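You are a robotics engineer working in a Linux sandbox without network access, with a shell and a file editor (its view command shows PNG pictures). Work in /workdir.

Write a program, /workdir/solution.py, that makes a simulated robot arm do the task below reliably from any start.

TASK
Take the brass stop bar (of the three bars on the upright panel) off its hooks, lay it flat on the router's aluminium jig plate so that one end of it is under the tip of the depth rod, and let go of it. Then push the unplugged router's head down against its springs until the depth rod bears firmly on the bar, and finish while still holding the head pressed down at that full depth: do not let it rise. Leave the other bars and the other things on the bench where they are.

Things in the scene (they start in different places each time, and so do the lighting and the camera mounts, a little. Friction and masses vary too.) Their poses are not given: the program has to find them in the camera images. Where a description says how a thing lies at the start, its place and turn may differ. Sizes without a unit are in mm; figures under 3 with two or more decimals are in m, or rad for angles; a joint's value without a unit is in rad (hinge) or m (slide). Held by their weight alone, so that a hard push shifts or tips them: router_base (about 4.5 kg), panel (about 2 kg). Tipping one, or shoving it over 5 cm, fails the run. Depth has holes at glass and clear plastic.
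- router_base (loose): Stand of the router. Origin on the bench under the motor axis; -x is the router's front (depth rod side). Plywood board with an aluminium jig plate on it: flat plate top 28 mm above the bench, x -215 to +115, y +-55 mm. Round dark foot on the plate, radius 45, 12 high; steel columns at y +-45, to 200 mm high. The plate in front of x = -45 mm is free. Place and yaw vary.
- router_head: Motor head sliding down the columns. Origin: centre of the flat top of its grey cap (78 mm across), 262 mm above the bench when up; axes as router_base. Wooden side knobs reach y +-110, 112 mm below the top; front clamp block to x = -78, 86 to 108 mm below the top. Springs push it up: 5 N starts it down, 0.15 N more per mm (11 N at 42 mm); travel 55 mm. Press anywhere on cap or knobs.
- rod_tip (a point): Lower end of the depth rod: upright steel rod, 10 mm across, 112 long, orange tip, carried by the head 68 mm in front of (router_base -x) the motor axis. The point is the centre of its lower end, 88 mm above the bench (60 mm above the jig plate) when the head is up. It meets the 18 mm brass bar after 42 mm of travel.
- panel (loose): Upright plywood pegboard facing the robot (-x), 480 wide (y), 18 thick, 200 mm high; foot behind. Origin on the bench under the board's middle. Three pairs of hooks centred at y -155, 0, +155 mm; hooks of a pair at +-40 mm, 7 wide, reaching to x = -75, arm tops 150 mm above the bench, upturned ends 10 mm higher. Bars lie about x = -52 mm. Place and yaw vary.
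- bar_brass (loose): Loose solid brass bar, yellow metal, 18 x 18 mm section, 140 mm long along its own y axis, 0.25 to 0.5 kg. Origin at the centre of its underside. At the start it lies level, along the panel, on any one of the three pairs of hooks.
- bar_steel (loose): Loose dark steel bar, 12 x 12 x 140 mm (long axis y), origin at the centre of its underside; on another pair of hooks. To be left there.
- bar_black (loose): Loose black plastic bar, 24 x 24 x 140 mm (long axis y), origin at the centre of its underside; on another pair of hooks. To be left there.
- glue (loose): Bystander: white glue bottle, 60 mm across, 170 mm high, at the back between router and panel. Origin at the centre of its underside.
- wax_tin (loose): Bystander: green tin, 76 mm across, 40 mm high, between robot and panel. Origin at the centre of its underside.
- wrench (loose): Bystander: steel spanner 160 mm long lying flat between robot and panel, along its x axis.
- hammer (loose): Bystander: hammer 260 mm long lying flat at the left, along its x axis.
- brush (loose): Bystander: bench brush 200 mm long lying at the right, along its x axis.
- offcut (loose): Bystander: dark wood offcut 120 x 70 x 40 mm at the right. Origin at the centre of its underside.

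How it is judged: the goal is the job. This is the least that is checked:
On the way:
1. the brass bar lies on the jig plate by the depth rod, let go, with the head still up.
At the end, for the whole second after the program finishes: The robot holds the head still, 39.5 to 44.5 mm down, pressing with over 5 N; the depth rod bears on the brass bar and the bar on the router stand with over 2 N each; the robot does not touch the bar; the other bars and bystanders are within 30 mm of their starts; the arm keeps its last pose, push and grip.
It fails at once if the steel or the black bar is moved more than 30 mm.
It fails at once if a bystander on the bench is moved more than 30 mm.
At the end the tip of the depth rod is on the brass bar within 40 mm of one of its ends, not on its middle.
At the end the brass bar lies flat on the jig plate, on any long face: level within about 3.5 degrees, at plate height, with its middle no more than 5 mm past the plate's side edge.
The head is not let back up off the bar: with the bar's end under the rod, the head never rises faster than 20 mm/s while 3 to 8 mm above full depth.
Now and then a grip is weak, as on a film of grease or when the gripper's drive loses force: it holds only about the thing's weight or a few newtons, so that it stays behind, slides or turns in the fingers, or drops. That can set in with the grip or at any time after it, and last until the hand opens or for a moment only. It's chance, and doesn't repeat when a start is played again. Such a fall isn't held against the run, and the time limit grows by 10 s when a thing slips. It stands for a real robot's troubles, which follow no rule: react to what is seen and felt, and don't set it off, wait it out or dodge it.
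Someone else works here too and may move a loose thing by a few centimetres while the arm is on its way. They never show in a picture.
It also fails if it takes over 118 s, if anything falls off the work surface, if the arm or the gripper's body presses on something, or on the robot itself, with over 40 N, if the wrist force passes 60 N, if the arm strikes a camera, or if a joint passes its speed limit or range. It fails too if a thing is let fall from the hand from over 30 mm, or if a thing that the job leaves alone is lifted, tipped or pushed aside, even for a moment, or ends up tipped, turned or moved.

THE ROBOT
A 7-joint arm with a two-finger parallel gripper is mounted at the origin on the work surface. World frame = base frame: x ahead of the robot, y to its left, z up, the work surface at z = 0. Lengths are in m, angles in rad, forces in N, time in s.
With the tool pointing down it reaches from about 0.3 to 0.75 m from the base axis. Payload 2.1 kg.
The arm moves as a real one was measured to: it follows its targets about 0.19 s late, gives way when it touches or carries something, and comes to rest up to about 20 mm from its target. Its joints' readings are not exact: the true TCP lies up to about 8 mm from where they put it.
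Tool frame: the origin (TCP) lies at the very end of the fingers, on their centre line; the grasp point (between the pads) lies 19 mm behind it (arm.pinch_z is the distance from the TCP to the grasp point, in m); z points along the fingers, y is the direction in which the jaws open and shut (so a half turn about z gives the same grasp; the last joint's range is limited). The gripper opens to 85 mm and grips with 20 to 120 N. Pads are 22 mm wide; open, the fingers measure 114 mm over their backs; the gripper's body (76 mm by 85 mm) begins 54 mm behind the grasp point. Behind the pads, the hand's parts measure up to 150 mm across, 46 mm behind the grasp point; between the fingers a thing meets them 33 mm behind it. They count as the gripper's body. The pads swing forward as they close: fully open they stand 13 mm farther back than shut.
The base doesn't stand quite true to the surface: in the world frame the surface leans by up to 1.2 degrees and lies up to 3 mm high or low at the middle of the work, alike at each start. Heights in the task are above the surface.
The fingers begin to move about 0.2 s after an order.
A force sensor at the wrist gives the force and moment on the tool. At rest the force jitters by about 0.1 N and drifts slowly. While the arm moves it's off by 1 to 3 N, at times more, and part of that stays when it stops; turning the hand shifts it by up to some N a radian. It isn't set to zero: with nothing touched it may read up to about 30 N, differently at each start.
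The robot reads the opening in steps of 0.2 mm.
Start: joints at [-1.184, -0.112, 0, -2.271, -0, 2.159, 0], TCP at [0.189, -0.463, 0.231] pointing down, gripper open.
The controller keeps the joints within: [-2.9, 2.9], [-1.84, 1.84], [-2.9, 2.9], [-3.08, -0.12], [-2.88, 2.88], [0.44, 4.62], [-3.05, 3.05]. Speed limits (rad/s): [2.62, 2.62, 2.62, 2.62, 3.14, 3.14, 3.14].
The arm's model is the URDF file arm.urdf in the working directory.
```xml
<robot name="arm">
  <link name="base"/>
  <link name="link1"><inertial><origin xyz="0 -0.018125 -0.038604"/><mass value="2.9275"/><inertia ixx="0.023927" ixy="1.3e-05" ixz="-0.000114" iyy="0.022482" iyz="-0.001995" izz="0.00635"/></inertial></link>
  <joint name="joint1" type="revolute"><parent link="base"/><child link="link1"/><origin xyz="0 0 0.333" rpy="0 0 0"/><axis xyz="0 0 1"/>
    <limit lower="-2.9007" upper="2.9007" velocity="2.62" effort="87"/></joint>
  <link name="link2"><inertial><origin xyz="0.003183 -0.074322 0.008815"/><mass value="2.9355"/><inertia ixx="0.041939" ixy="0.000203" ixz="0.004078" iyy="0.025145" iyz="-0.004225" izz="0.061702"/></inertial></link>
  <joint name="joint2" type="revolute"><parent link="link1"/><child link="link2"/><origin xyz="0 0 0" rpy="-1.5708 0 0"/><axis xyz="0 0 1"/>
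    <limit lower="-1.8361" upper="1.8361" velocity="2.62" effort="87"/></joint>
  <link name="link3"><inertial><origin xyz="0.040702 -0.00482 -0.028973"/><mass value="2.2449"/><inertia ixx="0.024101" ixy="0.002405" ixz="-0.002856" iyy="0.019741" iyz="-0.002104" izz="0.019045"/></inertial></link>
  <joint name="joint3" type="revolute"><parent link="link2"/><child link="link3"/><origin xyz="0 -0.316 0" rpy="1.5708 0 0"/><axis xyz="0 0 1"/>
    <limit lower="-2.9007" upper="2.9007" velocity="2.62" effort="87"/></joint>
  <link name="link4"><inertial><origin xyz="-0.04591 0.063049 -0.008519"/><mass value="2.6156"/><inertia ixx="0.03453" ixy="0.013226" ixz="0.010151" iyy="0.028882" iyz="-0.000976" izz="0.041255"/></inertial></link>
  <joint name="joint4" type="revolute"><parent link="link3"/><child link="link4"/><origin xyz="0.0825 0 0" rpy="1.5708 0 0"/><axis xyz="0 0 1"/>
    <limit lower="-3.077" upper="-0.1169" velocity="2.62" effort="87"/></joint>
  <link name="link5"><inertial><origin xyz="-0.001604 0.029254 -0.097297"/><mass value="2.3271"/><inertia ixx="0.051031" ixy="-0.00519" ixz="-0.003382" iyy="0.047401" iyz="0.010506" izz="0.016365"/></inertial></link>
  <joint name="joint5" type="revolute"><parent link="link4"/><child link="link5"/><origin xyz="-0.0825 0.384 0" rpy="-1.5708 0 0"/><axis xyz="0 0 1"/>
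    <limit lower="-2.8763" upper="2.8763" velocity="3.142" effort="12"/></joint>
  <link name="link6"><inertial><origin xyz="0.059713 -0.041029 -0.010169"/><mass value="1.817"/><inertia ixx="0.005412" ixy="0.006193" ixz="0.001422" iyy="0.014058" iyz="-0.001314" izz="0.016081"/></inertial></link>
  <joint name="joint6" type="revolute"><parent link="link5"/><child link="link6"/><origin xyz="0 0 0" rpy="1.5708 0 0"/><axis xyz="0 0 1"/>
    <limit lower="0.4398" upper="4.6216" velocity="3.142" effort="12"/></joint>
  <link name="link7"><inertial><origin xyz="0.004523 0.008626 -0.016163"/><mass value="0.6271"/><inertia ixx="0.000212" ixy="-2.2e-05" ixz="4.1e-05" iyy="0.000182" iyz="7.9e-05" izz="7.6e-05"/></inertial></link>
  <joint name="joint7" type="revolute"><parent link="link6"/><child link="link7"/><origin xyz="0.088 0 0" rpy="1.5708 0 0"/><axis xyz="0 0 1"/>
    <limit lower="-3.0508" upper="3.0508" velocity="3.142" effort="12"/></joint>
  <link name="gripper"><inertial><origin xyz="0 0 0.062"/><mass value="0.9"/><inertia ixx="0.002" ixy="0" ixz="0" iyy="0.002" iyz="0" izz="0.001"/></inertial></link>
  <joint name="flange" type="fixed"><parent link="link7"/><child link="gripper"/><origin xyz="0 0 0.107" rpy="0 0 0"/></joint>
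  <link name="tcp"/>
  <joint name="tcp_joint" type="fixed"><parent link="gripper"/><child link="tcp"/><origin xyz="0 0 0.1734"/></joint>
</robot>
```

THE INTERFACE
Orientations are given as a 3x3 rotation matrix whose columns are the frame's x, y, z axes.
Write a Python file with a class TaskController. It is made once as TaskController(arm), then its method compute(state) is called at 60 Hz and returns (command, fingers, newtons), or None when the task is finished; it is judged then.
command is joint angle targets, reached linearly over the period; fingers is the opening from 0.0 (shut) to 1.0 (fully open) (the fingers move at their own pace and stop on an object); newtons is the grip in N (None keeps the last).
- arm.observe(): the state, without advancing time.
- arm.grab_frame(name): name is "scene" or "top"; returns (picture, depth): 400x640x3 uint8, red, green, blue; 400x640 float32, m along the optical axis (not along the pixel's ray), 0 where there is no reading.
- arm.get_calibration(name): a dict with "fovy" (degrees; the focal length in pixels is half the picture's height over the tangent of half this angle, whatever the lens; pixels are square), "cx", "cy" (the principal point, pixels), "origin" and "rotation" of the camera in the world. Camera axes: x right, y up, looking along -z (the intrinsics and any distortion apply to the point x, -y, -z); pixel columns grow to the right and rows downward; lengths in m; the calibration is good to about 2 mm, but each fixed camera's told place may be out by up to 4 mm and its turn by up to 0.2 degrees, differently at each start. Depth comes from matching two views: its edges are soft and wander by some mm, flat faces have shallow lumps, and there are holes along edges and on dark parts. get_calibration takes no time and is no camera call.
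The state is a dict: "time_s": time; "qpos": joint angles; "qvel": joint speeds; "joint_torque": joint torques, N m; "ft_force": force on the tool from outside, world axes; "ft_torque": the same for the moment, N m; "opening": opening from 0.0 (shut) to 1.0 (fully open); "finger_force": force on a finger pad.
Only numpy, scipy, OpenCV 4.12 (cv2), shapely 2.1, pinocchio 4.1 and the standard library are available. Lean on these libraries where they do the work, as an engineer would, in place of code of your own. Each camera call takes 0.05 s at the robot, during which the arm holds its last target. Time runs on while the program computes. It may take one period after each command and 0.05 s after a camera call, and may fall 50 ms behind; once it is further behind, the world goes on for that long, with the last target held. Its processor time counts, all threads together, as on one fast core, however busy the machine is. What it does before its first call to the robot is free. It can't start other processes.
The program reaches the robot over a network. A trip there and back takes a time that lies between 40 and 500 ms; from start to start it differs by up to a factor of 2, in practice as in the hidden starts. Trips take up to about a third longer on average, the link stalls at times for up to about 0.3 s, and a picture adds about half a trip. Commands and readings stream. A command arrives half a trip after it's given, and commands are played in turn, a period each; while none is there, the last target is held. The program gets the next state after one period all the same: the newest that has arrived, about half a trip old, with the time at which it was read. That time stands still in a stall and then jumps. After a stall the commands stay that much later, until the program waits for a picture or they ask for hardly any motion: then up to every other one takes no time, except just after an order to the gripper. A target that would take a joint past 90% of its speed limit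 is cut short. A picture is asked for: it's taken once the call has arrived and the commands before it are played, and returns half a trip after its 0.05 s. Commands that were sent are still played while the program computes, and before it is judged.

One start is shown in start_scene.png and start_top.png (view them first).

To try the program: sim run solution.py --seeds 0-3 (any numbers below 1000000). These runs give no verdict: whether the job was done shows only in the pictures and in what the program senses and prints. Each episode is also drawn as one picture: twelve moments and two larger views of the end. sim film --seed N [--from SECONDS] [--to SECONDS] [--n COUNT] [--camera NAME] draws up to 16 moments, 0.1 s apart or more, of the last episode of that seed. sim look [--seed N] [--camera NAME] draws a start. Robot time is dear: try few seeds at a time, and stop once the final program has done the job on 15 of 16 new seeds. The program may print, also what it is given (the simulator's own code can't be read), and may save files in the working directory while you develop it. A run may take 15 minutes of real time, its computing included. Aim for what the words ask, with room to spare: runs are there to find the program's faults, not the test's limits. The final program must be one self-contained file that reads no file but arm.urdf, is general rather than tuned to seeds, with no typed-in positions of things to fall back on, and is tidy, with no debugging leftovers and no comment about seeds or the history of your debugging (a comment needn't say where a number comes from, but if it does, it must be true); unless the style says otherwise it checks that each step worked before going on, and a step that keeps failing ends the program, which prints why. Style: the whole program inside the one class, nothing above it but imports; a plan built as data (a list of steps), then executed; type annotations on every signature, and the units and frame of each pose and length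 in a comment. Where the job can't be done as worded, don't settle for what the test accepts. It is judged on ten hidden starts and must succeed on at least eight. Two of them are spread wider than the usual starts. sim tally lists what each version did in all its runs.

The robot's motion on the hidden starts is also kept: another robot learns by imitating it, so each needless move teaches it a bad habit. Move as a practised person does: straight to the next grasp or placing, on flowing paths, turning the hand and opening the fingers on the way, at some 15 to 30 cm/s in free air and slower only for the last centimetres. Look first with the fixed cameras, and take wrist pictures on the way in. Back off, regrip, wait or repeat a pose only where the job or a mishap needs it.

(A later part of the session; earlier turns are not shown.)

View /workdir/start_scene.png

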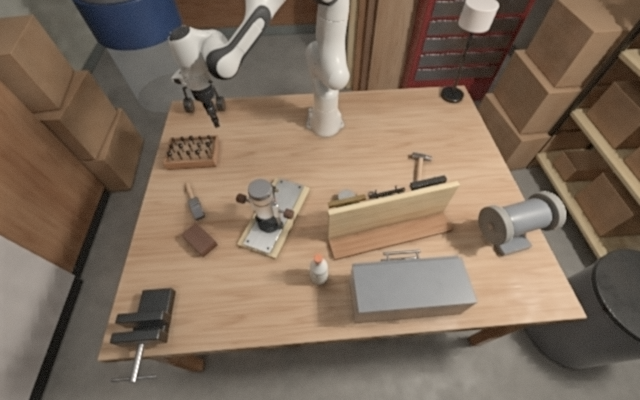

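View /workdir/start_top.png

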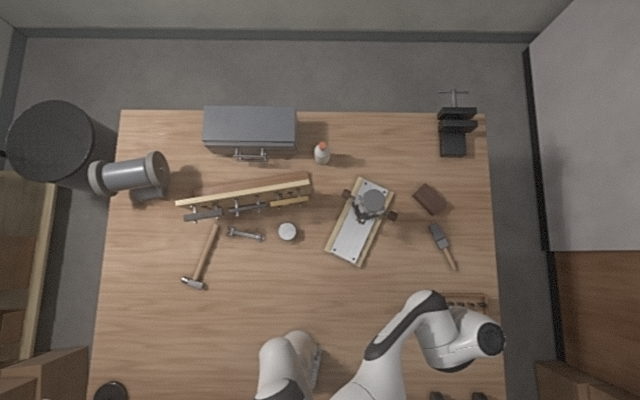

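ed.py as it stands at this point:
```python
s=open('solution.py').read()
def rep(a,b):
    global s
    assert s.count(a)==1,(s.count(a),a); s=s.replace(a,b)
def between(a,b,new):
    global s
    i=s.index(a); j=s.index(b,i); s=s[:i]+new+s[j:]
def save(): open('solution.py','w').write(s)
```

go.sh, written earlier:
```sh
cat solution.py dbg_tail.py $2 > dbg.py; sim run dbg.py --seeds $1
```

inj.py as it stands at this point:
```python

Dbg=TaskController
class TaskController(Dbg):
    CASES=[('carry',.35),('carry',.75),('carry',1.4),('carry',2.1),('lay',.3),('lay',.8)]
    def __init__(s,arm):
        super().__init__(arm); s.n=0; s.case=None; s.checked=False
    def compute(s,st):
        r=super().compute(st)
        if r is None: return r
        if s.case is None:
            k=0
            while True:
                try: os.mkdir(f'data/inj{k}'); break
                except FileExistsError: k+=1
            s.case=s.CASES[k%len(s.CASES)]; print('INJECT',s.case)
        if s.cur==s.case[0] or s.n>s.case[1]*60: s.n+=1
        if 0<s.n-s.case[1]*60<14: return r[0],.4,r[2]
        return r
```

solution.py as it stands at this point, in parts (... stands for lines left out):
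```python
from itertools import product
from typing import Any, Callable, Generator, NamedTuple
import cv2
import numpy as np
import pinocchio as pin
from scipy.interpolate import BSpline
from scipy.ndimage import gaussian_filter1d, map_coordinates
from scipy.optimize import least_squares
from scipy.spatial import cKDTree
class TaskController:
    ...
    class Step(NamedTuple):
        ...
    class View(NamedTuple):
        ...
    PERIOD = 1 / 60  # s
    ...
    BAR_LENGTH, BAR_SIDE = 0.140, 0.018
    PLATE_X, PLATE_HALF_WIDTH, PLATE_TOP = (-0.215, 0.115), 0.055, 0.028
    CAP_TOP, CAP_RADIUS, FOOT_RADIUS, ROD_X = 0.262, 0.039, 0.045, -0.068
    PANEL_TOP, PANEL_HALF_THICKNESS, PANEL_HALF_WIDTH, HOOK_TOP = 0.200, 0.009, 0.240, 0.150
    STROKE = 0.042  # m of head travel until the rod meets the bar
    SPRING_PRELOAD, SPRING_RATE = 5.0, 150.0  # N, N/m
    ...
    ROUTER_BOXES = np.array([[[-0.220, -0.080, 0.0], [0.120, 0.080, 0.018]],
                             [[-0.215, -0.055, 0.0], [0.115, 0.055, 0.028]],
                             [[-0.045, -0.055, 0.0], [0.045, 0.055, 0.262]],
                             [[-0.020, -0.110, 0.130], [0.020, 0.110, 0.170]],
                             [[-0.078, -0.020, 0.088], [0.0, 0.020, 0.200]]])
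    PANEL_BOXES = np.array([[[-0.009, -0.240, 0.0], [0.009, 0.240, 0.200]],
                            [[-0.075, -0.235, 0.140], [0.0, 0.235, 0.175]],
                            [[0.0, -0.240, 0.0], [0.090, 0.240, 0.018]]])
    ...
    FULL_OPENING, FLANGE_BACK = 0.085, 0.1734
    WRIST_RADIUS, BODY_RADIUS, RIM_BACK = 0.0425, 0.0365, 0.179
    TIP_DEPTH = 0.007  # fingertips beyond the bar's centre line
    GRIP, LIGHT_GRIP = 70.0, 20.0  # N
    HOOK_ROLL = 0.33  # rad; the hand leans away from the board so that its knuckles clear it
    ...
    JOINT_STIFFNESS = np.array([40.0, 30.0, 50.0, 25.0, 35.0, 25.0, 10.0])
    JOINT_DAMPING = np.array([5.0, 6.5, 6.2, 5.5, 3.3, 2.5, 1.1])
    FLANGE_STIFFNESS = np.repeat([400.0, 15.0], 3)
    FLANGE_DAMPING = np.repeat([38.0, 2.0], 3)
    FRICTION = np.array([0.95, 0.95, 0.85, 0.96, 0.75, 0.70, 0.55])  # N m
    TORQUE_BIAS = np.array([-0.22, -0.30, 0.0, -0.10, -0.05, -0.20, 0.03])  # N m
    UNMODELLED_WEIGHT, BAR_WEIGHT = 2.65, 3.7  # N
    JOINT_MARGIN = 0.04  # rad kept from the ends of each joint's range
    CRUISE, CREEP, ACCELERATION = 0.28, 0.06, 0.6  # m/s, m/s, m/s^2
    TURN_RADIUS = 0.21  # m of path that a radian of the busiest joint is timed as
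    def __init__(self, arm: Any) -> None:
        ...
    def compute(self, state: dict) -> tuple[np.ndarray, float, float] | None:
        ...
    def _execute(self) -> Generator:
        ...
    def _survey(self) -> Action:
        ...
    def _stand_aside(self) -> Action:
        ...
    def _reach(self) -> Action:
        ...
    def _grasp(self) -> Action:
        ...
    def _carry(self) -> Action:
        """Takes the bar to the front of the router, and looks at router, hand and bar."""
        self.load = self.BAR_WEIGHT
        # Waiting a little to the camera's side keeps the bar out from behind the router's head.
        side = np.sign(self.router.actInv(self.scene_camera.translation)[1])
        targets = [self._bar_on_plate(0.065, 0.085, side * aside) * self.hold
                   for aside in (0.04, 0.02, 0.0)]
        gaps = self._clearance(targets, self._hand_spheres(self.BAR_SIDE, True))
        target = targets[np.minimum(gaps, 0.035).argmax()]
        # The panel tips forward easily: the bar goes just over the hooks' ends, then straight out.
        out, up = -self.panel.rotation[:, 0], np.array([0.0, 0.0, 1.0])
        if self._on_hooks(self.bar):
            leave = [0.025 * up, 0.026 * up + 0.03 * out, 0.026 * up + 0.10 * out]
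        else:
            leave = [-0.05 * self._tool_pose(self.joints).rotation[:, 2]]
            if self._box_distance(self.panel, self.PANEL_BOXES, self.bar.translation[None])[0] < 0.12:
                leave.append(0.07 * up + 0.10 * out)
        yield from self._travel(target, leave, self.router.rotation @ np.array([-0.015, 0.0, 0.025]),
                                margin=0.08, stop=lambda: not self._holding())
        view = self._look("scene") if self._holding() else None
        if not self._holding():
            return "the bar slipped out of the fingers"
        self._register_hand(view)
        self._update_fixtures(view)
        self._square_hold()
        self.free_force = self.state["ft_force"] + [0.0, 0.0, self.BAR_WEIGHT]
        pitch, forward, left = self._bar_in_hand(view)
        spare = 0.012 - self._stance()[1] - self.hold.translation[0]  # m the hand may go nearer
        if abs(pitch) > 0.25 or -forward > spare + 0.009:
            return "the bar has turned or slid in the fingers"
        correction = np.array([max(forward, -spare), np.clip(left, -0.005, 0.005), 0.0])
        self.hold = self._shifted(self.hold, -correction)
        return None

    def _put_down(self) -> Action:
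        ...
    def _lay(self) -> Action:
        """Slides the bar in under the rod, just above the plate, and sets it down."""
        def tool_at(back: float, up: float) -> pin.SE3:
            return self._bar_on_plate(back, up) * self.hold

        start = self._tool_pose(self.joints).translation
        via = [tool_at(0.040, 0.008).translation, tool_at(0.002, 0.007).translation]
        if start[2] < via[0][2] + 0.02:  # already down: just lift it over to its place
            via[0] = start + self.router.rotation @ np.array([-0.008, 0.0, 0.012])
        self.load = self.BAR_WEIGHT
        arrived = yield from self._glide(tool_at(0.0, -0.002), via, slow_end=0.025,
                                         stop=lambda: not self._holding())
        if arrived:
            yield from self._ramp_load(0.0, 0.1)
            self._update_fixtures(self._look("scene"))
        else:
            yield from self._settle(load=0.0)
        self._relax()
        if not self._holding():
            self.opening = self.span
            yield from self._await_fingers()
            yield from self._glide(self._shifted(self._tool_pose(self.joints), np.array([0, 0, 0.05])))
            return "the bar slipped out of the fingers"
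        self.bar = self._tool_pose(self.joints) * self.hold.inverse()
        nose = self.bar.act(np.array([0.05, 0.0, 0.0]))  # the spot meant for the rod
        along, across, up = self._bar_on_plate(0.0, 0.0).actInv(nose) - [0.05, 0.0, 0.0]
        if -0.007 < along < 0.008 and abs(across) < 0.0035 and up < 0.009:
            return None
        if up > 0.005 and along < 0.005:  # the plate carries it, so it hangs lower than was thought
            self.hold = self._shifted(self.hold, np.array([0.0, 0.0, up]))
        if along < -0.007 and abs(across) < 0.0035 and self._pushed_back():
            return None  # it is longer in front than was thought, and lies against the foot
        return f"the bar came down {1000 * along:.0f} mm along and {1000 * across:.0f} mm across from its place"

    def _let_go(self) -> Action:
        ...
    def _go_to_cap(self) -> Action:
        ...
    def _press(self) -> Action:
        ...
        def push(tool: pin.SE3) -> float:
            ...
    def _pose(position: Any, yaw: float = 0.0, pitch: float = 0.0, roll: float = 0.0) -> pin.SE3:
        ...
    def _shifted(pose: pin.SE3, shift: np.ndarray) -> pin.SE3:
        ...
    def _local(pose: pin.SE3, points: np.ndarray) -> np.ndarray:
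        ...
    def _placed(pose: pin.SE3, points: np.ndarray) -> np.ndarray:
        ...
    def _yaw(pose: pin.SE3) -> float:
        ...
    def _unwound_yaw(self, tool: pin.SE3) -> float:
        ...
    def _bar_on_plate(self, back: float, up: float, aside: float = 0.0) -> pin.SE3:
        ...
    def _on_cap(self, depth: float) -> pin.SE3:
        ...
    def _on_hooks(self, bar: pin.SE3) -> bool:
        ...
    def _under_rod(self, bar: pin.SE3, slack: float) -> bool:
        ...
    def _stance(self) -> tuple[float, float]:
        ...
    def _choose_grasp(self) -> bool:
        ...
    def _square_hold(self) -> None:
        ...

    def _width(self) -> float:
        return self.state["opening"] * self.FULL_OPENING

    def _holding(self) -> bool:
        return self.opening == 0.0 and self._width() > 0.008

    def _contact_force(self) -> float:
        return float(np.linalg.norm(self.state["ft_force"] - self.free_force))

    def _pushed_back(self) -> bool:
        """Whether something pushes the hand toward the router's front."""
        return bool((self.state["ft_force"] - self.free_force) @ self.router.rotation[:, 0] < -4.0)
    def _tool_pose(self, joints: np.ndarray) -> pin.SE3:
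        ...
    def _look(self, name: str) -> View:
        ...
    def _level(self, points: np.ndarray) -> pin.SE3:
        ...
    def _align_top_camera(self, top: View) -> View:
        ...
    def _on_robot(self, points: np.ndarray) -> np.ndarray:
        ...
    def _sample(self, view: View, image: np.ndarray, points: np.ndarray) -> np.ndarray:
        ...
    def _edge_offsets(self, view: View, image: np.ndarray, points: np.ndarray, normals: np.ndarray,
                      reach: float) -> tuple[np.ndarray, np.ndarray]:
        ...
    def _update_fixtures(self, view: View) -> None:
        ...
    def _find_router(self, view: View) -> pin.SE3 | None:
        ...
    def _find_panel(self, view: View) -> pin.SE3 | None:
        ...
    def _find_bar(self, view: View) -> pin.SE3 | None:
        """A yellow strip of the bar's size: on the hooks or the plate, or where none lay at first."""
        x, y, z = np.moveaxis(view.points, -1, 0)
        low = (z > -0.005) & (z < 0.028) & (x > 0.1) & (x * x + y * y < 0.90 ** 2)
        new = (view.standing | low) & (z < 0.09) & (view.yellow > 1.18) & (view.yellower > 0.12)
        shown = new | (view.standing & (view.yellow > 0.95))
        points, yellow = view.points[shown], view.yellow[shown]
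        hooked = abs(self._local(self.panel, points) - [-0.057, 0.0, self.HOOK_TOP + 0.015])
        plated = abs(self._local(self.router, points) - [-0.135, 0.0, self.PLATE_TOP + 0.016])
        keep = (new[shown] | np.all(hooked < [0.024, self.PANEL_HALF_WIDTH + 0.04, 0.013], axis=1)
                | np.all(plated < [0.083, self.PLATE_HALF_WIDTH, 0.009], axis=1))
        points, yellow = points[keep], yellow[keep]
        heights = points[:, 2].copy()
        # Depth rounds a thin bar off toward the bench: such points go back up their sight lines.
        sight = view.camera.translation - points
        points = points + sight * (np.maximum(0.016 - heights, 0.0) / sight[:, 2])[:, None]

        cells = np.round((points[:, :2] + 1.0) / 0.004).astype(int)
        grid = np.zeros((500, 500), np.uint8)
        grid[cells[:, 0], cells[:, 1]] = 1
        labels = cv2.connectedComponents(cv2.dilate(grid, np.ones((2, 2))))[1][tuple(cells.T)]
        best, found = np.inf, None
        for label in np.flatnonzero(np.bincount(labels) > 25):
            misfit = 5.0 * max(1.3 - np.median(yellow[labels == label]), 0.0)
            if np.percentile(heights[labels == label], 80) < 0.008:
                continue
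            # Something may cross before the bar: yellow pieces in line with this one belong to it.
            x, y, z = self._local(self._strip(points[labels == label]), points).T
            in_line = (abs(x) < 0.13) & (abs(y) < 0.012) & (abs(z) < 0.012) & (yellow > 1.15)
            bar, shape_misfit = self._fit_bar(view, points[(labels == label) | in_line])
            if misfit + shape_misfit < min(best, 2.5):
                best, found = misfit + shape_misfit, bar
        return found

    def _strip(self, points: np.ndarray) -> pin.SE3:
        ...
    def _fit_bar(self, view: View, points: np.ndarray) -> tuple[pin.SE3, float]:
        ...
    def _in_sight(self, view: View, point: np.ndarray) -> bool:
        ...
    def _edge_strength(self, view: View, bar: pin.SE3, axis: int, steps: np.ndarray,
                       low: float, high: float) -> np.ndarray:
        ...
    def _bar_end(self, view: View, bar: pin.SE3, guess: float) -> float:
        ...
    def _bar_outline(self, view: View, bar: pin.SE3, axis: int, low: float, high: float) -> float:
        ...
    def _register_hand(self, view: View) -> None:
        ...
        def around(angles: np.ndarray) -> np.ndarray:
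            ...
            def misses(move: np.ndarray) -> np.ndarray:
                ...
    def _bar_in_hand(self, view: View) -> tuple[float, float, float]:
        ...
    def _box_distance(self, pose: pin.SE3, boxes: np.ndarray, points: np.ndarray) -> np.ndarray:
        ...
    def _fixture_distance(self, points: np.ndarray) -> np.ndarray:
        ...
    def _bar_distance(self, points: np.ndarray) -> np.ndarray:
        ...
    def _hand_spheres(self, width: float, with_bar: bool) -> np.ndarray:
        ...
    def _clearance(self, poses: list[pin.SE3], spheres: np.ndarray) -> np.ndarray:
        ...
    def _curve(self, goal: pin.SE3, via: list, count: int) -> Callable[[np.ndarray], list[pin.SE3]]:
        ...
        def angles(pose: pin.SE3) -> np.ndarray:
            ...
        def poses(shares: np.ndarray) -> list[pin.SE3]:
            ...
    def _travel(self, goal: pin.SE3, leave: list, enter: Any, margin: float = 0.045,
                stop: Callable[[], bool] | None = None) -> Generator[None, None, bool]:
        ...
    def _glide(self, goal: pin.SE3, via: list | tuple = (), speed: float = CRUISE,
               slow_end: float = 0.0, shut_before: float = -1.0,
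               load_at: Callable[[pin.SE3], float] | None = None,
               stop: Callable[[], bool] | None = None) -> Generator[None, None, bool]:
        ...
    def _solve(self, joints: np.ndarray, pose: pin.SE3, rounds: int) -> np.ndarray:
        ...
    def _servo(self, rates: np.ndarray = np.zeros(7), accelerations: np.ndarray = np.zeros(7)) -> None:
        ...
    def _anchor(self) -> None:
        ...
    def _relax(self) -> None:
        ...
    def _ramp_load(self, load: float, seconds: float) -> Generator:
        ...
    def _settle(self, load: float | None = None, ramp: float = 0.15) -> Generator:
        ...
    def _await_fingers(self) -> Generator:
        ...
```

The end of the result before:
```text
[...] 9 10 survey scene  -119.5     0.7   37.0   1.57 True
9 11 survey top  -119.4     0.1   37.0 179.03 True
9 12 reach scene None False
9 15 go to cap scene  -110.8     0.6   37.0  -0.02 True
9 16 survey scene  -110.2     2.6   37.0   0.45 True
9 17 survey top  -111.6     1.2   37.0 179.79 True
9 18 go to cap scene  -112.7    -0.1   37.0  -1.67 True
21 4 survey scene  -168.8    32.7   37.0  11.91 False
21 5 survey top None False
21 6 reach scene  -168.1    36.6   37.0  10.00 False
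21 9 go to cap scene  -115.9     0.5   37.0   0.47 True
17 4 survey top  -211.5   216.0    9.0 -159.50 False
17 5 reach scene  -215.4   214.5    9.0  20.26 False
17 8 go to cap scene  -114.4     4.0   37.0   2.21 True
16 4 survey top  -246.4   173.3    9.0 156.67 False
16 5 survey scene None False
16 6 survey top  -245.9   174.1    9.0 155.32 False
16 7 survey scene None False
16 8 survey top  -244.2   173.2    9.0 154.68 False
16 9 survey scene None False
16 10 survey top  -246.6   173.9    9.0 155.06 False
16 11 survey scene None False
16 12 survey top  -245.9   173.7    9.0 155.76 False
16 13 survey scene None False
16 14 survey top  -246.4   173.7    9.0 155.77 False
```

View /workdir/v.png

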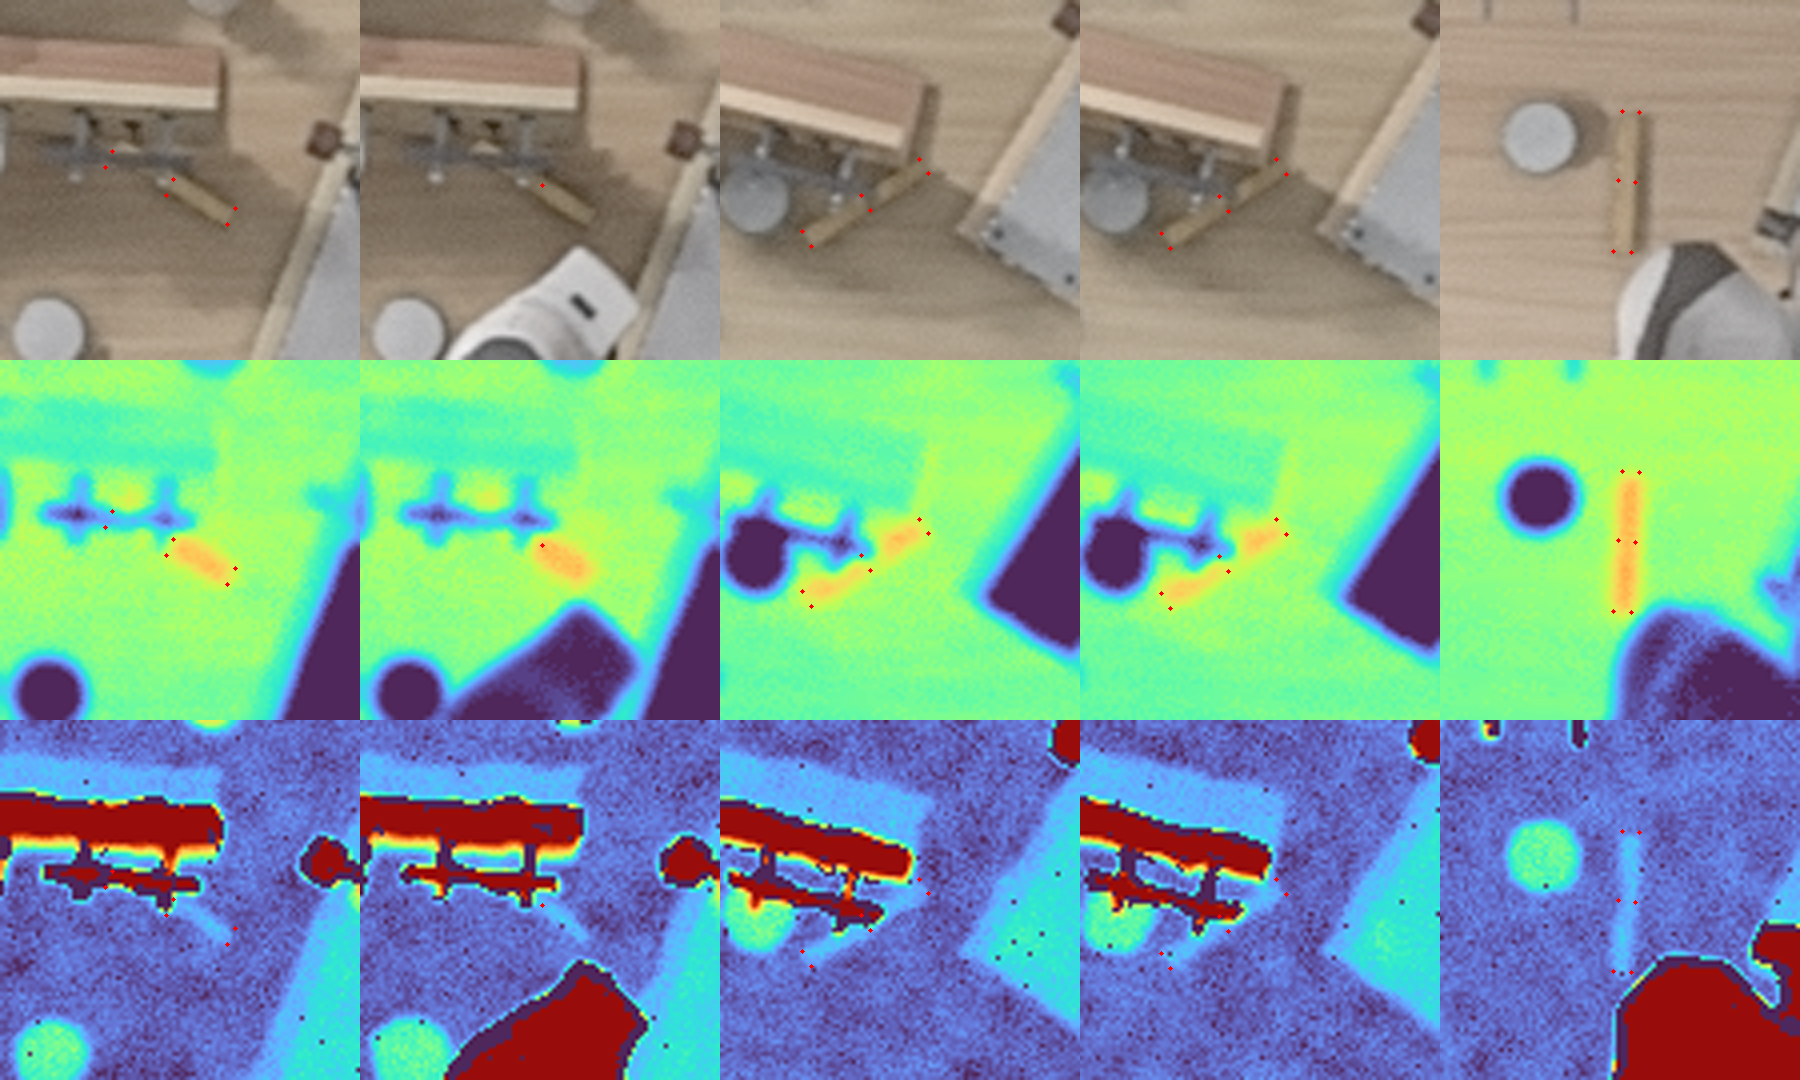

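```bash
cd /workdir; python3 - <<'E'
from ed import *
rep('''            misfit = 5.0 * max(1.3 - np.median(yellow[labels == label]), 0.0)
            if np.percentile(heights[labels == label], 80) < 0.008:
                continue
''','''            piece = labels == label
            misfit = 5.0 * max(1.3 - np.median(yellow[piece]), 0.0)
            if self.bar is not None:  # it cannot have got far from where it last was
                away = np.linalg.norm(points[piece, :2].mean(axis=0) - self.bar.translation[:2])
                misfit += max(away - 0.17, 0.0) / 0.07
            if misfit > min(best, 2.5) or np.percentile(heights[piece], 80) < 0.008:
                continue
''')
rep('self._strip(points[labels == label])','self._strip(points[piece])')
rep('points[(labels == label) | in_line]','points[piece | in_line]')
rep('''    def _contact_force(self)''','''    def _lost_bar(self) -> bool:
        """Whether the bar has left the fingers; until then its pose follows the hand."""
        if self._holding():
            self.bar = self._tool_pose(self.state["qpos"]) * self.hold.inverse()
        return not self._holding()

    def _contact_force(self)''')
import ed; ed.s=ed.s.replace('stop=lambda: not self._holding()','stop=self._lost_bar')
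rep('''        if not self._holding():
            self.opening = self.span''','''        if self._lost_bar():
            self.opening = self.span''')
rep('''        self.bar = self._tool_pose(self.joints) * self.hold.inverse()
        nose''','''        nose''')
save()
E
rm -rf data/inj*; cat > inj.py <<'E'

Dbg=TaskController
class TaskController(Dbg):
    CASES=[('carry',.2,.4,14),('carry',.55,.4,14),('carry',1.0,.4,14),('carry',1.8,.4,14),('carry',1.2,.213,16),('carry',1.2,.219,10)]
    def __init__(s,arm):
        super().__init__(arm); s.n=0; s.checked=False; k=0
        while True:
            try: os.mkdir(f'data/inj{k}'); break
            except FileExistsError: k+=1
        s.case=s.CASES[k%len(s.CASES)]; print('INJECT',s.case)
    def _stance(s):
        a,b=super()._stance(); return (a,b+.012) if s.case[2]<.3 and s.n==0 else (a,b)
    def _go_to_cap(s):
        r=yield from super()._go_to_cap()
        if not s.checked and r is None: s.checked=True; return 'TEST: look from the top'
        return r
    def _survey(s):
        r=yield from super()._survey()
        if s.checked and r is None: print('   TOP says',fp(s.router.actInv(s.bar)))
        return r
    def compute(s,st):
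        r=super().compute(st)
        if r is None: return r
        if s.cur==s.case[0] or s.n>s.case[1]*60: s.n+=1
        if 0<s.n-s.case[1]*60<s.case[3]: return r[0],s.case[2],r[2]
        return r
E
sh go.sh 15-20 inj.py | cut -c 1-190
```

```text
seed 15: ran (59.98 s, 0.93 s of it while the program computed)
  peaks (forces smoothed over 0.04 s; joint_speed as a share of its limit): {'wrist_N': 20.72, 'joint_speed': 0.51}
  printed:
    INJECT ('carry', 1.8, 0.4, 14)
    0.9 survey: R[559.0 -264.3 0.0 | [  0.    0.  -33.1]] P[595.6 139.6 0.0 | [ 0.  -0.   9.3]] B[524.4 282.0 159.0 | [ 0.  -0.  98.8]]
       rest err [-0.1 -0.6 -0.6] hand [-1.2 -2.1 -1. ]
        seen [-48.8 152.0 159.0 | [  0.    0.  -88.7]]
    5.1 reach: bar on panel [-48.0 151.5 159.0 | [  0.    0.  -90.3]]
    6.9 grasp: err [ 0.4 -0.5  0.6] w 18.5 ff 69 hold [1.5 0.0 -6.6 | [-180.    -8.2    0. ]] dF [-0.2  0.2  0.4]
    10.0 carry: w 0.0 hold [1.5 0.0 -6.6 | [-180.    -8.2    0. ]] dF [-0.2 -0.5 -0.7]
    10.0 s, carry: the bar slipped out of the fingers
    11.8 survey: R[558.5 -264.1 0.0 | [  0.    0.  -33.1]] P[595.9 140.2 0.0 | [ 0.  -0.   9.1]] B[403.7 -67.7 159.3 | [  0.6  -0.8 -33.5]]
    11.8 s, survey: the brass bar is not in view
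    14.0 stand aside: 
    15.4 survey: R[558.5 -264.1 0.0 | [  0.    0.  -33.1]] P[595.9 139.4 0.0 | [ 0.  -0.   9.3]] B[312.3 -121.5 9.0 | [  0.   -0.  169.2]]
       rest err [-0.3 -0.  -0.8] hand [-2.4  2.1 -3.9]
        seen [-288.6 -13.9 9.0 | [ 0.  -0.  23.6]]
    18.3 reach: bar on panel [-322.6 -214.1 9.0 | [  0.    0.  -20.1]]
    20.9 grasp: err [ 2.5 -0.3  0.8] w 16.0 ff 72 hold [3.3 0.0 -4.6 | [-180.    -8.2    0. ]] dF [-0.3  0.2  1.8]
    22.2 carry: w 0.0 hold [3.3 0.0 -4.6 | [-180.    -8.2    0. ]] dF [-0.6 -0.7 -0.5]
    22.2 s, carry: the bar slipped out of the fingers
    23.9 survey: R[558.4 -264.1 0.0 | [  0.    0.  -32.9]] P[595.6 142.3 0.0 | [ 0.  -0.   9.1]] B[308.5 -118.3 9.0 | [ 0.   0.  -5.4]]
       rest err [-1.2  0.4 -1. ] hand [-2.4  2.7 -3.9]
        seen [-289.4 -12.6 9.0 | [ 0.  -0.  24.4]]
    25.9 reach: bar on panel [-325.7 -209.6 9.0 | [  0.    0.  -14.6]]
    28.7 grasp: err [ 2.6 -0.4  0.9] w 16.0 ff 70 hold [3.4 0.0 -4.5 | [-180.    -8.2    0. ]] dF [-0.6  0.   2.9]
    30.0 carry: w 0.0 hold [3.4 0.0 -4.5 | [-180.    -8.2    0. ]] dF [-0.6  0.5  0.6]
    30.0 s, carry: the bar slipped out of the fingers
    31.6 survey: R[558.6 -264.1 0.0 | [  0.    0.  -33.1]] P[595.8 141.3 0.0 | [ 0.  -0.   9.4]] B[309.2 -113.1 9.0 | [ 0.   0.  -3.5]]
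       rest err [-0.7  0.3 -0.9] hand [-2.7  2.5 -4.4]
        seen [-291.1 -9.0 9.0 | [ 0.  -0.  29.7]]
    33.4 reach: bar on panel [-323.6 -206.6 9.0 | [  0.    0.  -12.7]]
    39.2 grasp: err [3.1 0.1 0.5] w 16.1 ff 69 hold [-44.0 0.0 -5.5 | [-180.    -9.1    0. ]] dF [-0.9  0.4  4.1]
       rest err [ 1.5  0.6 -0.2] hand [-2.7  2.5 -4.4]
        in hand pitch 0.00 fwd 6.8 left 4.0
    42.8 carry: w 16.0 hold [-50.7 -4.0 -5.5 | [-180.    -9.1    0. ]] dF [ 0.   0.  -3.7]
    44.9 lay: dF [ 0.4 -0.4  2.1] bar [-117.2 1.0 41.5 | [-4.1 -3.7 -0.5]]
    45.5 let go: 
       rest err [ 2.2 -0.9  0.9] hand [-2.7  2.5 -4.4]
        seen [-114.5 5.5 37.0 | [ 0.  -0.   1.4]]
    48.5 go to cap: 
    48.5 s, go to cap: TEST: look from the top
    51.0 stand aside: 
       TOP says [-111.7 4.7 37.0 | [   0.     0.  -178.7]]
    52.4 survey: R[558.5 -263.8 0.0 | [  0.    0.  -33.2]] P[595.8 140.8 0.0 | [ 0.  -0.   9.3]] B[467.6 -198.7 37.0 | [  0.   -0.  148.1]]
       rest err [ 2.2 -0.7  0.5] hand [-2.7  2.5 -4.4]
    55.5 go to cap: 
    58.4 press: tool [1.8 -1.6 41.2 | [-16.2   7.8  -1. ]] dF [ 1.5  1.2 20.7]
    Done: the head is held down with the rod on the bar.
    saved 27
seed 16: ran (35.68 s, 0.63 s of it while the program computed)
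  peaks (forces smoothed over 0.04 s; joint_speed as a share of its limit): {'wrist_N': 20.27, 'joint_speed': 0.47}; upsets: ['router_base was moved 20 mm at 18.3 s']
  printed:
    INJECT ('carry', 1.0, 0.4, 14)
    0.8 survey: R[535.9 -282.0 0.0 | [  0.    0.  -23.5]] P[624.0 145.4 0.0 | [ 0.   0.  -5.3]] B[579.7 148.7 159.0 | [  0.    0.  -95.2]]
       rest err [-0.2 -0.5 -0.6] hand [ 0.9  2.2 -2.9]
        seen [-50.7 0.7 159.0 | [ 0.  -0.  90.1]]
    4.8 reach: bar on panel [-44.6 0.6 159.0 | [  0.    0.  -90.2]]
    6.4 grasp: err [ 0.4 -0.5  0.6] w 18.6 ff 69 hold [1.4 0.0 -6.6 | [-180.    -8.2    0. ]] dF [-0.5  0.1  0.9]
    8.6 carry: w 0.0 hold [1.4 0.0 -6.6 | [-180.    -8.2    0. ]] dF [1.8 0.9 0.2]
    8.6 s, carry: the bar slipped out of the fingers
    10.4 survey: R[535.9 -281.8 0.0 | [  0.    0.  -23.6]] P[623.8 143.9 0.0 | [ 0.   0.  -5.1]] B[291.0 146.9 9.0 | [  0.   -0.  144.3]]
       rest err [ 0.2  0.1 -0.6] hand [ 1.4  2.7 -3.4]
        seen [-395.9 293.0 9.0 | [  0.    0.  -12.9]]
    13.1 reach: bar on panel [-331.8 -28.6 9.0 | [  0.    0.  -30.6]]
    15.2 grasp: err [2.3 0.6 0.6] w 16.0 ff 70 hold [-22.7 0.0 -4.9 | [-180.    -8.2    0. ]] dF [-0.8 -0.   2.3]
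       rest err [ 1.  -0.7  1.2] hand [ 0.7  4.3 -4.3]
        router moved [19.1 4.7 0.0 | [ 0. -0.  0.]]
        in hand pitch 0.12 fwd -8.8 left 3.5
    18.9 carry: w 16.0 hold [-14.0 -3.5 -4.9 | [-180.    -8.2    0. ]] dF [ 0.   0.  -3.7]
    21.0 lay: dF [-1.3  0.8  1.5] bar [-116.6 -0.4 39.0 | [ 0.  -0.4  0.2]]
    21.6 let go: 
       rest err [ 1.1  0.2 -0.7] hand [ 1.1  6.1 -4.6]
        seen [-110.8 0.4 37.0 | [ 0.   0.  -0.3]]
    24.4 go to cap: 
    24.4 s, go to cap: TEST: look from the top
    26.9 stand aside: 
       TOP says [-108.7 -1.8 37.0 | [  0.   -0.  179.7]]
    28.3 survey: R[555.2 -285.1 0.0 | [  0.    0.  -23.7]] P[623.8 144.2 0.0 | [ 0.   0.  -5.2]] B[454.9 -243.0 37.0 | [  0.  -0. 156.]]
       rest err [ 0.7 -0.3 -0.5] hand [ 1.3  5.4 -4.2]
    31.3 go to cap: 
    34.1 press: tool [-0.7 0.4 42.2 | [ 0.1 -0.   0.1]] dF [-0.3 -0.3 20.1]
    Done: the head is held down with the rod on the bar.
    saved 23
seed 17: ran (20.07 s, 0.61 s of it while the program computed)
  peaks (forces smoothed over 0.04 s; joint_speed as a share of its limit): {'wrist_N': 4.2, 'joint_speed': 0.43}
  printed:
    INJECT ('carry', 0.55, 0.4, 14)
    0.8 survey: R[533.7 -363.9 0.0 | [  0.   0. -23.]] P[639.0 163.8 0.0 | [ 0.   0.  -0.8]] B[589.4 7.2 159.0 | [ 0.  -0.  90.3]]
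       rest err [-0.1 -0.2 -0.5] hand [ 0.6  0.1 -2.4]
        seen [-49.1 -159.4 159.0 | [ 0.  -0.  90.7]]
    4.4 reach: bar on panel [-46.7 -158.1 159.0 | [  0.    0.  -88.8]]
    7.6 grasp: err [  5.7  -2.3 -14.8] w 44.0 ff 0 hold [1.5 3.5 -10.3 | [-160.9   -7.6   -2.6]] dF [-0.4  0.5 -0.5]
    7.6 s, grasp: the fingers closed to 27 mm with 0 N
       rest err [-0.4 -0.3 -0.8] hand [ 0.5 -1.4 -2.8]
        seen [-49.0 -159.3 159.0 | [ 0.  -0.  90.1]]
    8.4 reach: bar on panel [-49.0 -159.3 159.0 | [  0.    0.  -89.9]]
    10.1 grasp: err [ 1.3 -0.3  1.3] w 18.5 ff 69 hold [1.3 0.0 -6.2 | [-180.    -8.1    0. ]] dF [-0.7  0.1  1. ]
    12.0 carry: w 0.0 hold [1.3 0.0 -6.2 | [-180.    -8.1    0. ]] dF [-0.5  1.2  0.2]
    12.0 s, carry: the bar slipped out of the fingers
    13.7 survey: R[534.0 -364.0 0.0 | [  0.   0. -23.]] P[638.8 166.7 0.0 | [ 0.   0.  -0.7]] B[593.8 5.6 9.0 | [  0.    0.  -96.5]]
    13.7 reach: bar on panel [-43.1 -161.6 9.0 | [  0.    0.  -95.8]]
    13.7 s, reach: there is no room to grasp the bar
    15.3 survey: R[533.8 -363.9 0.0 | [  0.    0.  -22.9]] P[639.0 165.1 0.0 | [ 0.   0.  -0.7]] B[593.8 7.2 9.0 | [  0.    0.  -95.9]]
    15.3 reach: bar on panel [-43.3 -158.5 9.0 | [  0.    0.  -95.2]]
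    15.3 s, reach: there is no room to grasp the bar
    16.9 survey: R[533.7 -363.9 0.0 | [  0.   0. -23.]] P[638.5 166.1 0.0 | [ 0.   0.  -0.9]] B[594.8 9.2 9.0 | [  0.    0.  -97.7]]
    16.9 reach: bar on panel [-41.4 -157.5 9.0 | [  0.    0.  -96.8]]
    16.9 s, reach: there is no room to grasp the bar
    18.5 survey: R[533.8 -363.7 0.0 | [  0.   0. -23.]] P[639.0 163.6 0.0 | [ 0.   0.  -0.8]] B[593.5 8.3 9.0 | [  0.    0.  -96.5]]
    18.5 reach: bar on panel [-43.3 -155.9 9.0 | [  0.    0.  -95.7]]
    18.5 s, reach: there is no room to grasp the bar
    Giving up: 'reach' failed 4 times.
    saved 22
seed 18: ran (35.21 s, 0.49 s of it while the program computed)
  peaks (forces smoothed over 0.04 s; joint_speed as a share of its limit): {'wrist_N': 19.88, 'joint_speed': 0.45}
  printed:
    INJECT ('carry', 0.2, 0.4, 14)
    0.8 survey: R[597.9 -284.9 0.0 | [  0.   0. -32.]] P[574.1 184.5 0.0 | [  0.    0.  -12.8]] B[560.9 347.1 159.0 | [   0.     0.  -101.9]]
       rest err [-0.3 -0.7 -0.4] hand [ 0.4  1.1 -3.1]
        seen [-47.0 157.0 159.0 | [ 0.  -0.  96.3]]
    5.5 reach: bar on panel [-48.4 156.7 159.0 | [  0.    0.  -89.3]]
    7.2 grasp: err [-0.7 -1.   0.3] w 18.6 ff 69 hold [2.1 0.0 -6.6 | [-180.    -8.2    0. ]] dF [-0.8  0.6  2.5]
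    8.6 carry: w 0.0 hold [2.1 0.0 -6.6 | [-180.    -8.2    0. ]] dF [0.  1.2 0.2]
    8.6 s, carry: the bar slipped out of the fingers
        panel NOT SEEN
    10.3 survey: R[598.2 -285.1 0.0 | [  0.   0. -32.]] P[574.0 183.9 0.0 | [  0.    0.  -12.6]] B[298.6 365.6 9.0 | [  0.   0. -41.]]
       rest err [-0.3 -0.3 -0.3] hand [ 2.4 -0.2 -3.4]
        panel NOT SEEN
        seen [-596.7 393.5 9.0 | [ 0.  0. -8.]]
    12.8 reach: bar on panel [-308.4 117.3 9.0 | [  0.    0.  -28.4]]
    14.6 grasp: err [1.4 1.4 1.1] w 16.0 ff 72 hold [0.9 0.0 -4.4 | [-180.    -8.1    0. ]] dF [-0.5 -0.3  0.3]
       rest err [ 0.8 -0.2 -1.1] hand [ 0.1  2.2 -5.7]
        panel NOT SEEN
        in hand pitch 0.12 fwd -3.5 left 3.0
    18.5 carry: w 16.0 hold [4.4 -3.0 -4.4 | [-180.    -8.1    0. ]] dF [ 0.   0.  -3.7]
        panel NOT SEEN
    20.5 lay: dF [-0.8  0.5  1.4] bar [-118.1 0.5 36.5 | [ 0.  -0.2 -0. ]]
    21.1 let go: 
       rest err [ 0.8 -0.3 -0.6] hand [-0.3  3.8 -6.2]
        panel NOT SEEN
        seen [-113.8 0.8 37.0 | [ 0.  -0.   1.2]]
    23.8 go to cap: 
    23.8 s, go to cap: TEST: look from the top
    26.4 stand aside: 
        panel NOT SEEN
       TOP says [-115.8 -0.3 37.0 | [   0.     0.  -178.2]]
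    27.8 survey: R[598.0 -284.8 0.0 | [  0.    0.  -32.1]] P[574.0 183.9 0.0 | [  0.    0.  -12.6]] B[499.7 -223.6 37.0 | [  0.   -0.  149.8]]
       rest err [ 0.8 -0.4 -0.3] hand [-0.3  3.4 -6.1]
        panel NOT SEEN
    30.9 go to cap: 
    33.6 press: tool [-0.9 0.6 43.6 | [ 0.1 -0.1  0.1]] dF [-0.7  0.3 19.8]
    Done: the head is held down with the rod on the bar.
    saved 24
seed 19: ran (26.61 s, 0.38 s of it while the program computed)
  peaks (forces smoothed over 0.04 s; joint_speed as a share of its limit): {'wrist_N': 19.75, 'joint_speed': 0.47}
  printed:
    INJECT ('carry', 1.2, 0.213, 16)
    0.8 survey: R[597.6 -304.7 0.0 | [  0.    0.  -32.5]] P[613.3 212.9 0.0 | [ 0.   0.  -1.9]] B[560.0 66.8 159.0 | [  0.    0.  -91.4]]
       rest err [-0.1 -0.4 -0.6] hand [-0.8  0.4  3.2]
        seen [-49.9 -143.4 159.0 | [ 0. -0. 90.]]
    4.6 reach: bar on panel [-48.4 -145.4 159.0 | [  0.    0.  -89.4]]
    6.2 grasp: err [ 1.  -0.3  1. ] w 18.5 ff 69 hold [-10.7 0.0 -6.4 | [-180.    -8.1    0. ]] dF [-0.2 -0.5  0.7]
       rest err [ 1.2 -0.9  1.8] hand [-0.2  3.6  3.5]
        in hand pitch 0.04 fwd -0.5 left 1.0
    9.5 carry: w 18.5 hold [-10.3 -1.0 -6.4 | [-180.    -8.1    0. ]] dF [ 0.   0.  -3.7]
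    11.6 lay: dF [-2.5  1.5  3.4] bar [-118.8 -0.1 36.5 | [ 0.  -0.1  0.1]]
    12.2 let go: 
       rest err [ 1.  -0.4 -0.7] hand [-1.6  4.1 -0.4]
        seen [-115.7 -0.5 37.0 | [ 0.   0.  -0.3]]
    15.0 go to cap: 
    15.0 s, go to cap: TEST: look from the top
    17.6 stand aside: 
       TOP says [-114.1 -2.5 37.0 | [  0.   -0.  179.7]]
    19.0 survey: R[597.5 -304.5 0.0 | [  0.    0.  -32.6]] P[613.7 212.2 0.0 | [ 0.   0.  -1.6]] B[500.1 -245.1 37.0 | [  0.   -0.  147.1]]
       rest err [ 0.7 -0.4 -0.4] hand [-0.2  4.4  1.4]
    22.2 go to cap: 
    24.9 press: tool [-0.1 0.1 43.7 | [ 0.1 -0.   0. ]] dF [-0.1  0.2 20. ]
    Done: the head is held down with the rod on the bar.
    saved 25
seed 20: ran (29.13 s, 0.47 s of it while the program computed)
  peaks (forces smoothed over 0.04 s; joint_speed as a share of its limit): {'wrist_N': 20.23, 'joint_speed': 0.43}; upsets: ['router_base was moved 26 mm at 10.3 s']
  printed:
    INJECT ('carry', 1.2, 0.219, 10)
    1.1 survey: R[552.6 -310.1 0.0 | [  0.    0.  -18.2]] P[521.4 67.8 0.0 | [  0.    0.  -11.5]] B[472.5 74.5 159.0 | [   0.     0.  -101.7]]
       rest err [ 0.5 -0.4 -0.4] hand [ 0.6 -4.2  0.3]
        seen [-44.5 -2.6 159.0 | [ 0.  -0.  90.5]]
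    5.0 reach: bar on panel [-49.2 -2.6 159.0 | [  0.    0.  -89.9]]
    6.9 grasp: err [ 0.8 -0.6  0.6] w 18.6 ff 69 hold [-10.6 0.0 -6.8 | [-180.    -8.2    0. ]] dF [ 0.7  0.1 -0.3]
       rest err [ 0.  -0.3 -1. ] hand [ 1.8 -1.5  0.3]
        router moved [-25.7 8.7 0.0 | [ 0.   0.  -0.7]]
        in hand pitch -0.04 fwd 0.0 left 0.0
    11.0 carry: w 16.3 hold [-10.6 0.0 -6.8 | [-180.    -8.2    0. ]] dF [ 0.   0.  -3.7]
    13.1 lay: dF [-1.8  1.2  3.2] bar [-119.6 0.5 37.3 | [ 0.1  0.  -0.2]]
    13.9 let go: 
       rest err [ 1.   0.4 -0.7] hand [-0.  -0.1 -1.4]
        seen [-119.1 6.9 37.0 | [ 0.  -0.   4.3]]
    16.9 go to cap: 
    16.9 s, go to cap: TEST: look from the top
    19.3 stand aside: 
       TOP says [-120.6 3.2 37.0 | [   0.     0.  -178.5]]
    21.2 survey: R[530.8 -294.1 0.0 | [  0.    0.  -18.6]] P[521.6 69.3 0.0 | [  0.    0.  -11.7]] B[417.6 -252.5 37.0 | [  0.   -0.  162.9]]
       rest err [ 0.7 -0.  -0.2] hand [-0.1 -0.5 -0.5]
    24.4 go to cap: 
    27.4 press: tool [-0.9 0.2 42.4 | [ 0.1 -0.1  0.1]] dF [-0.7 -0.6 20.4]
    Done: the head is held down with the rod on the bar.
    saved 26
seed 15 drawn, picture: /workdir/pics/film_37_15.png
seed 16 drawn, picture: /workdir/pics/film_37_16.png
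seed 17 drawn, picture: /workdir/pics/film_37_17.png
seed 18 drawn, picture: /workdir/pics/film_37_18.png
seed 19 drawn, picture: /workdir/pics/film_37_19.png
seed 20 drawn, picture: /workdir/pics/film_37_20.png
6 run
```

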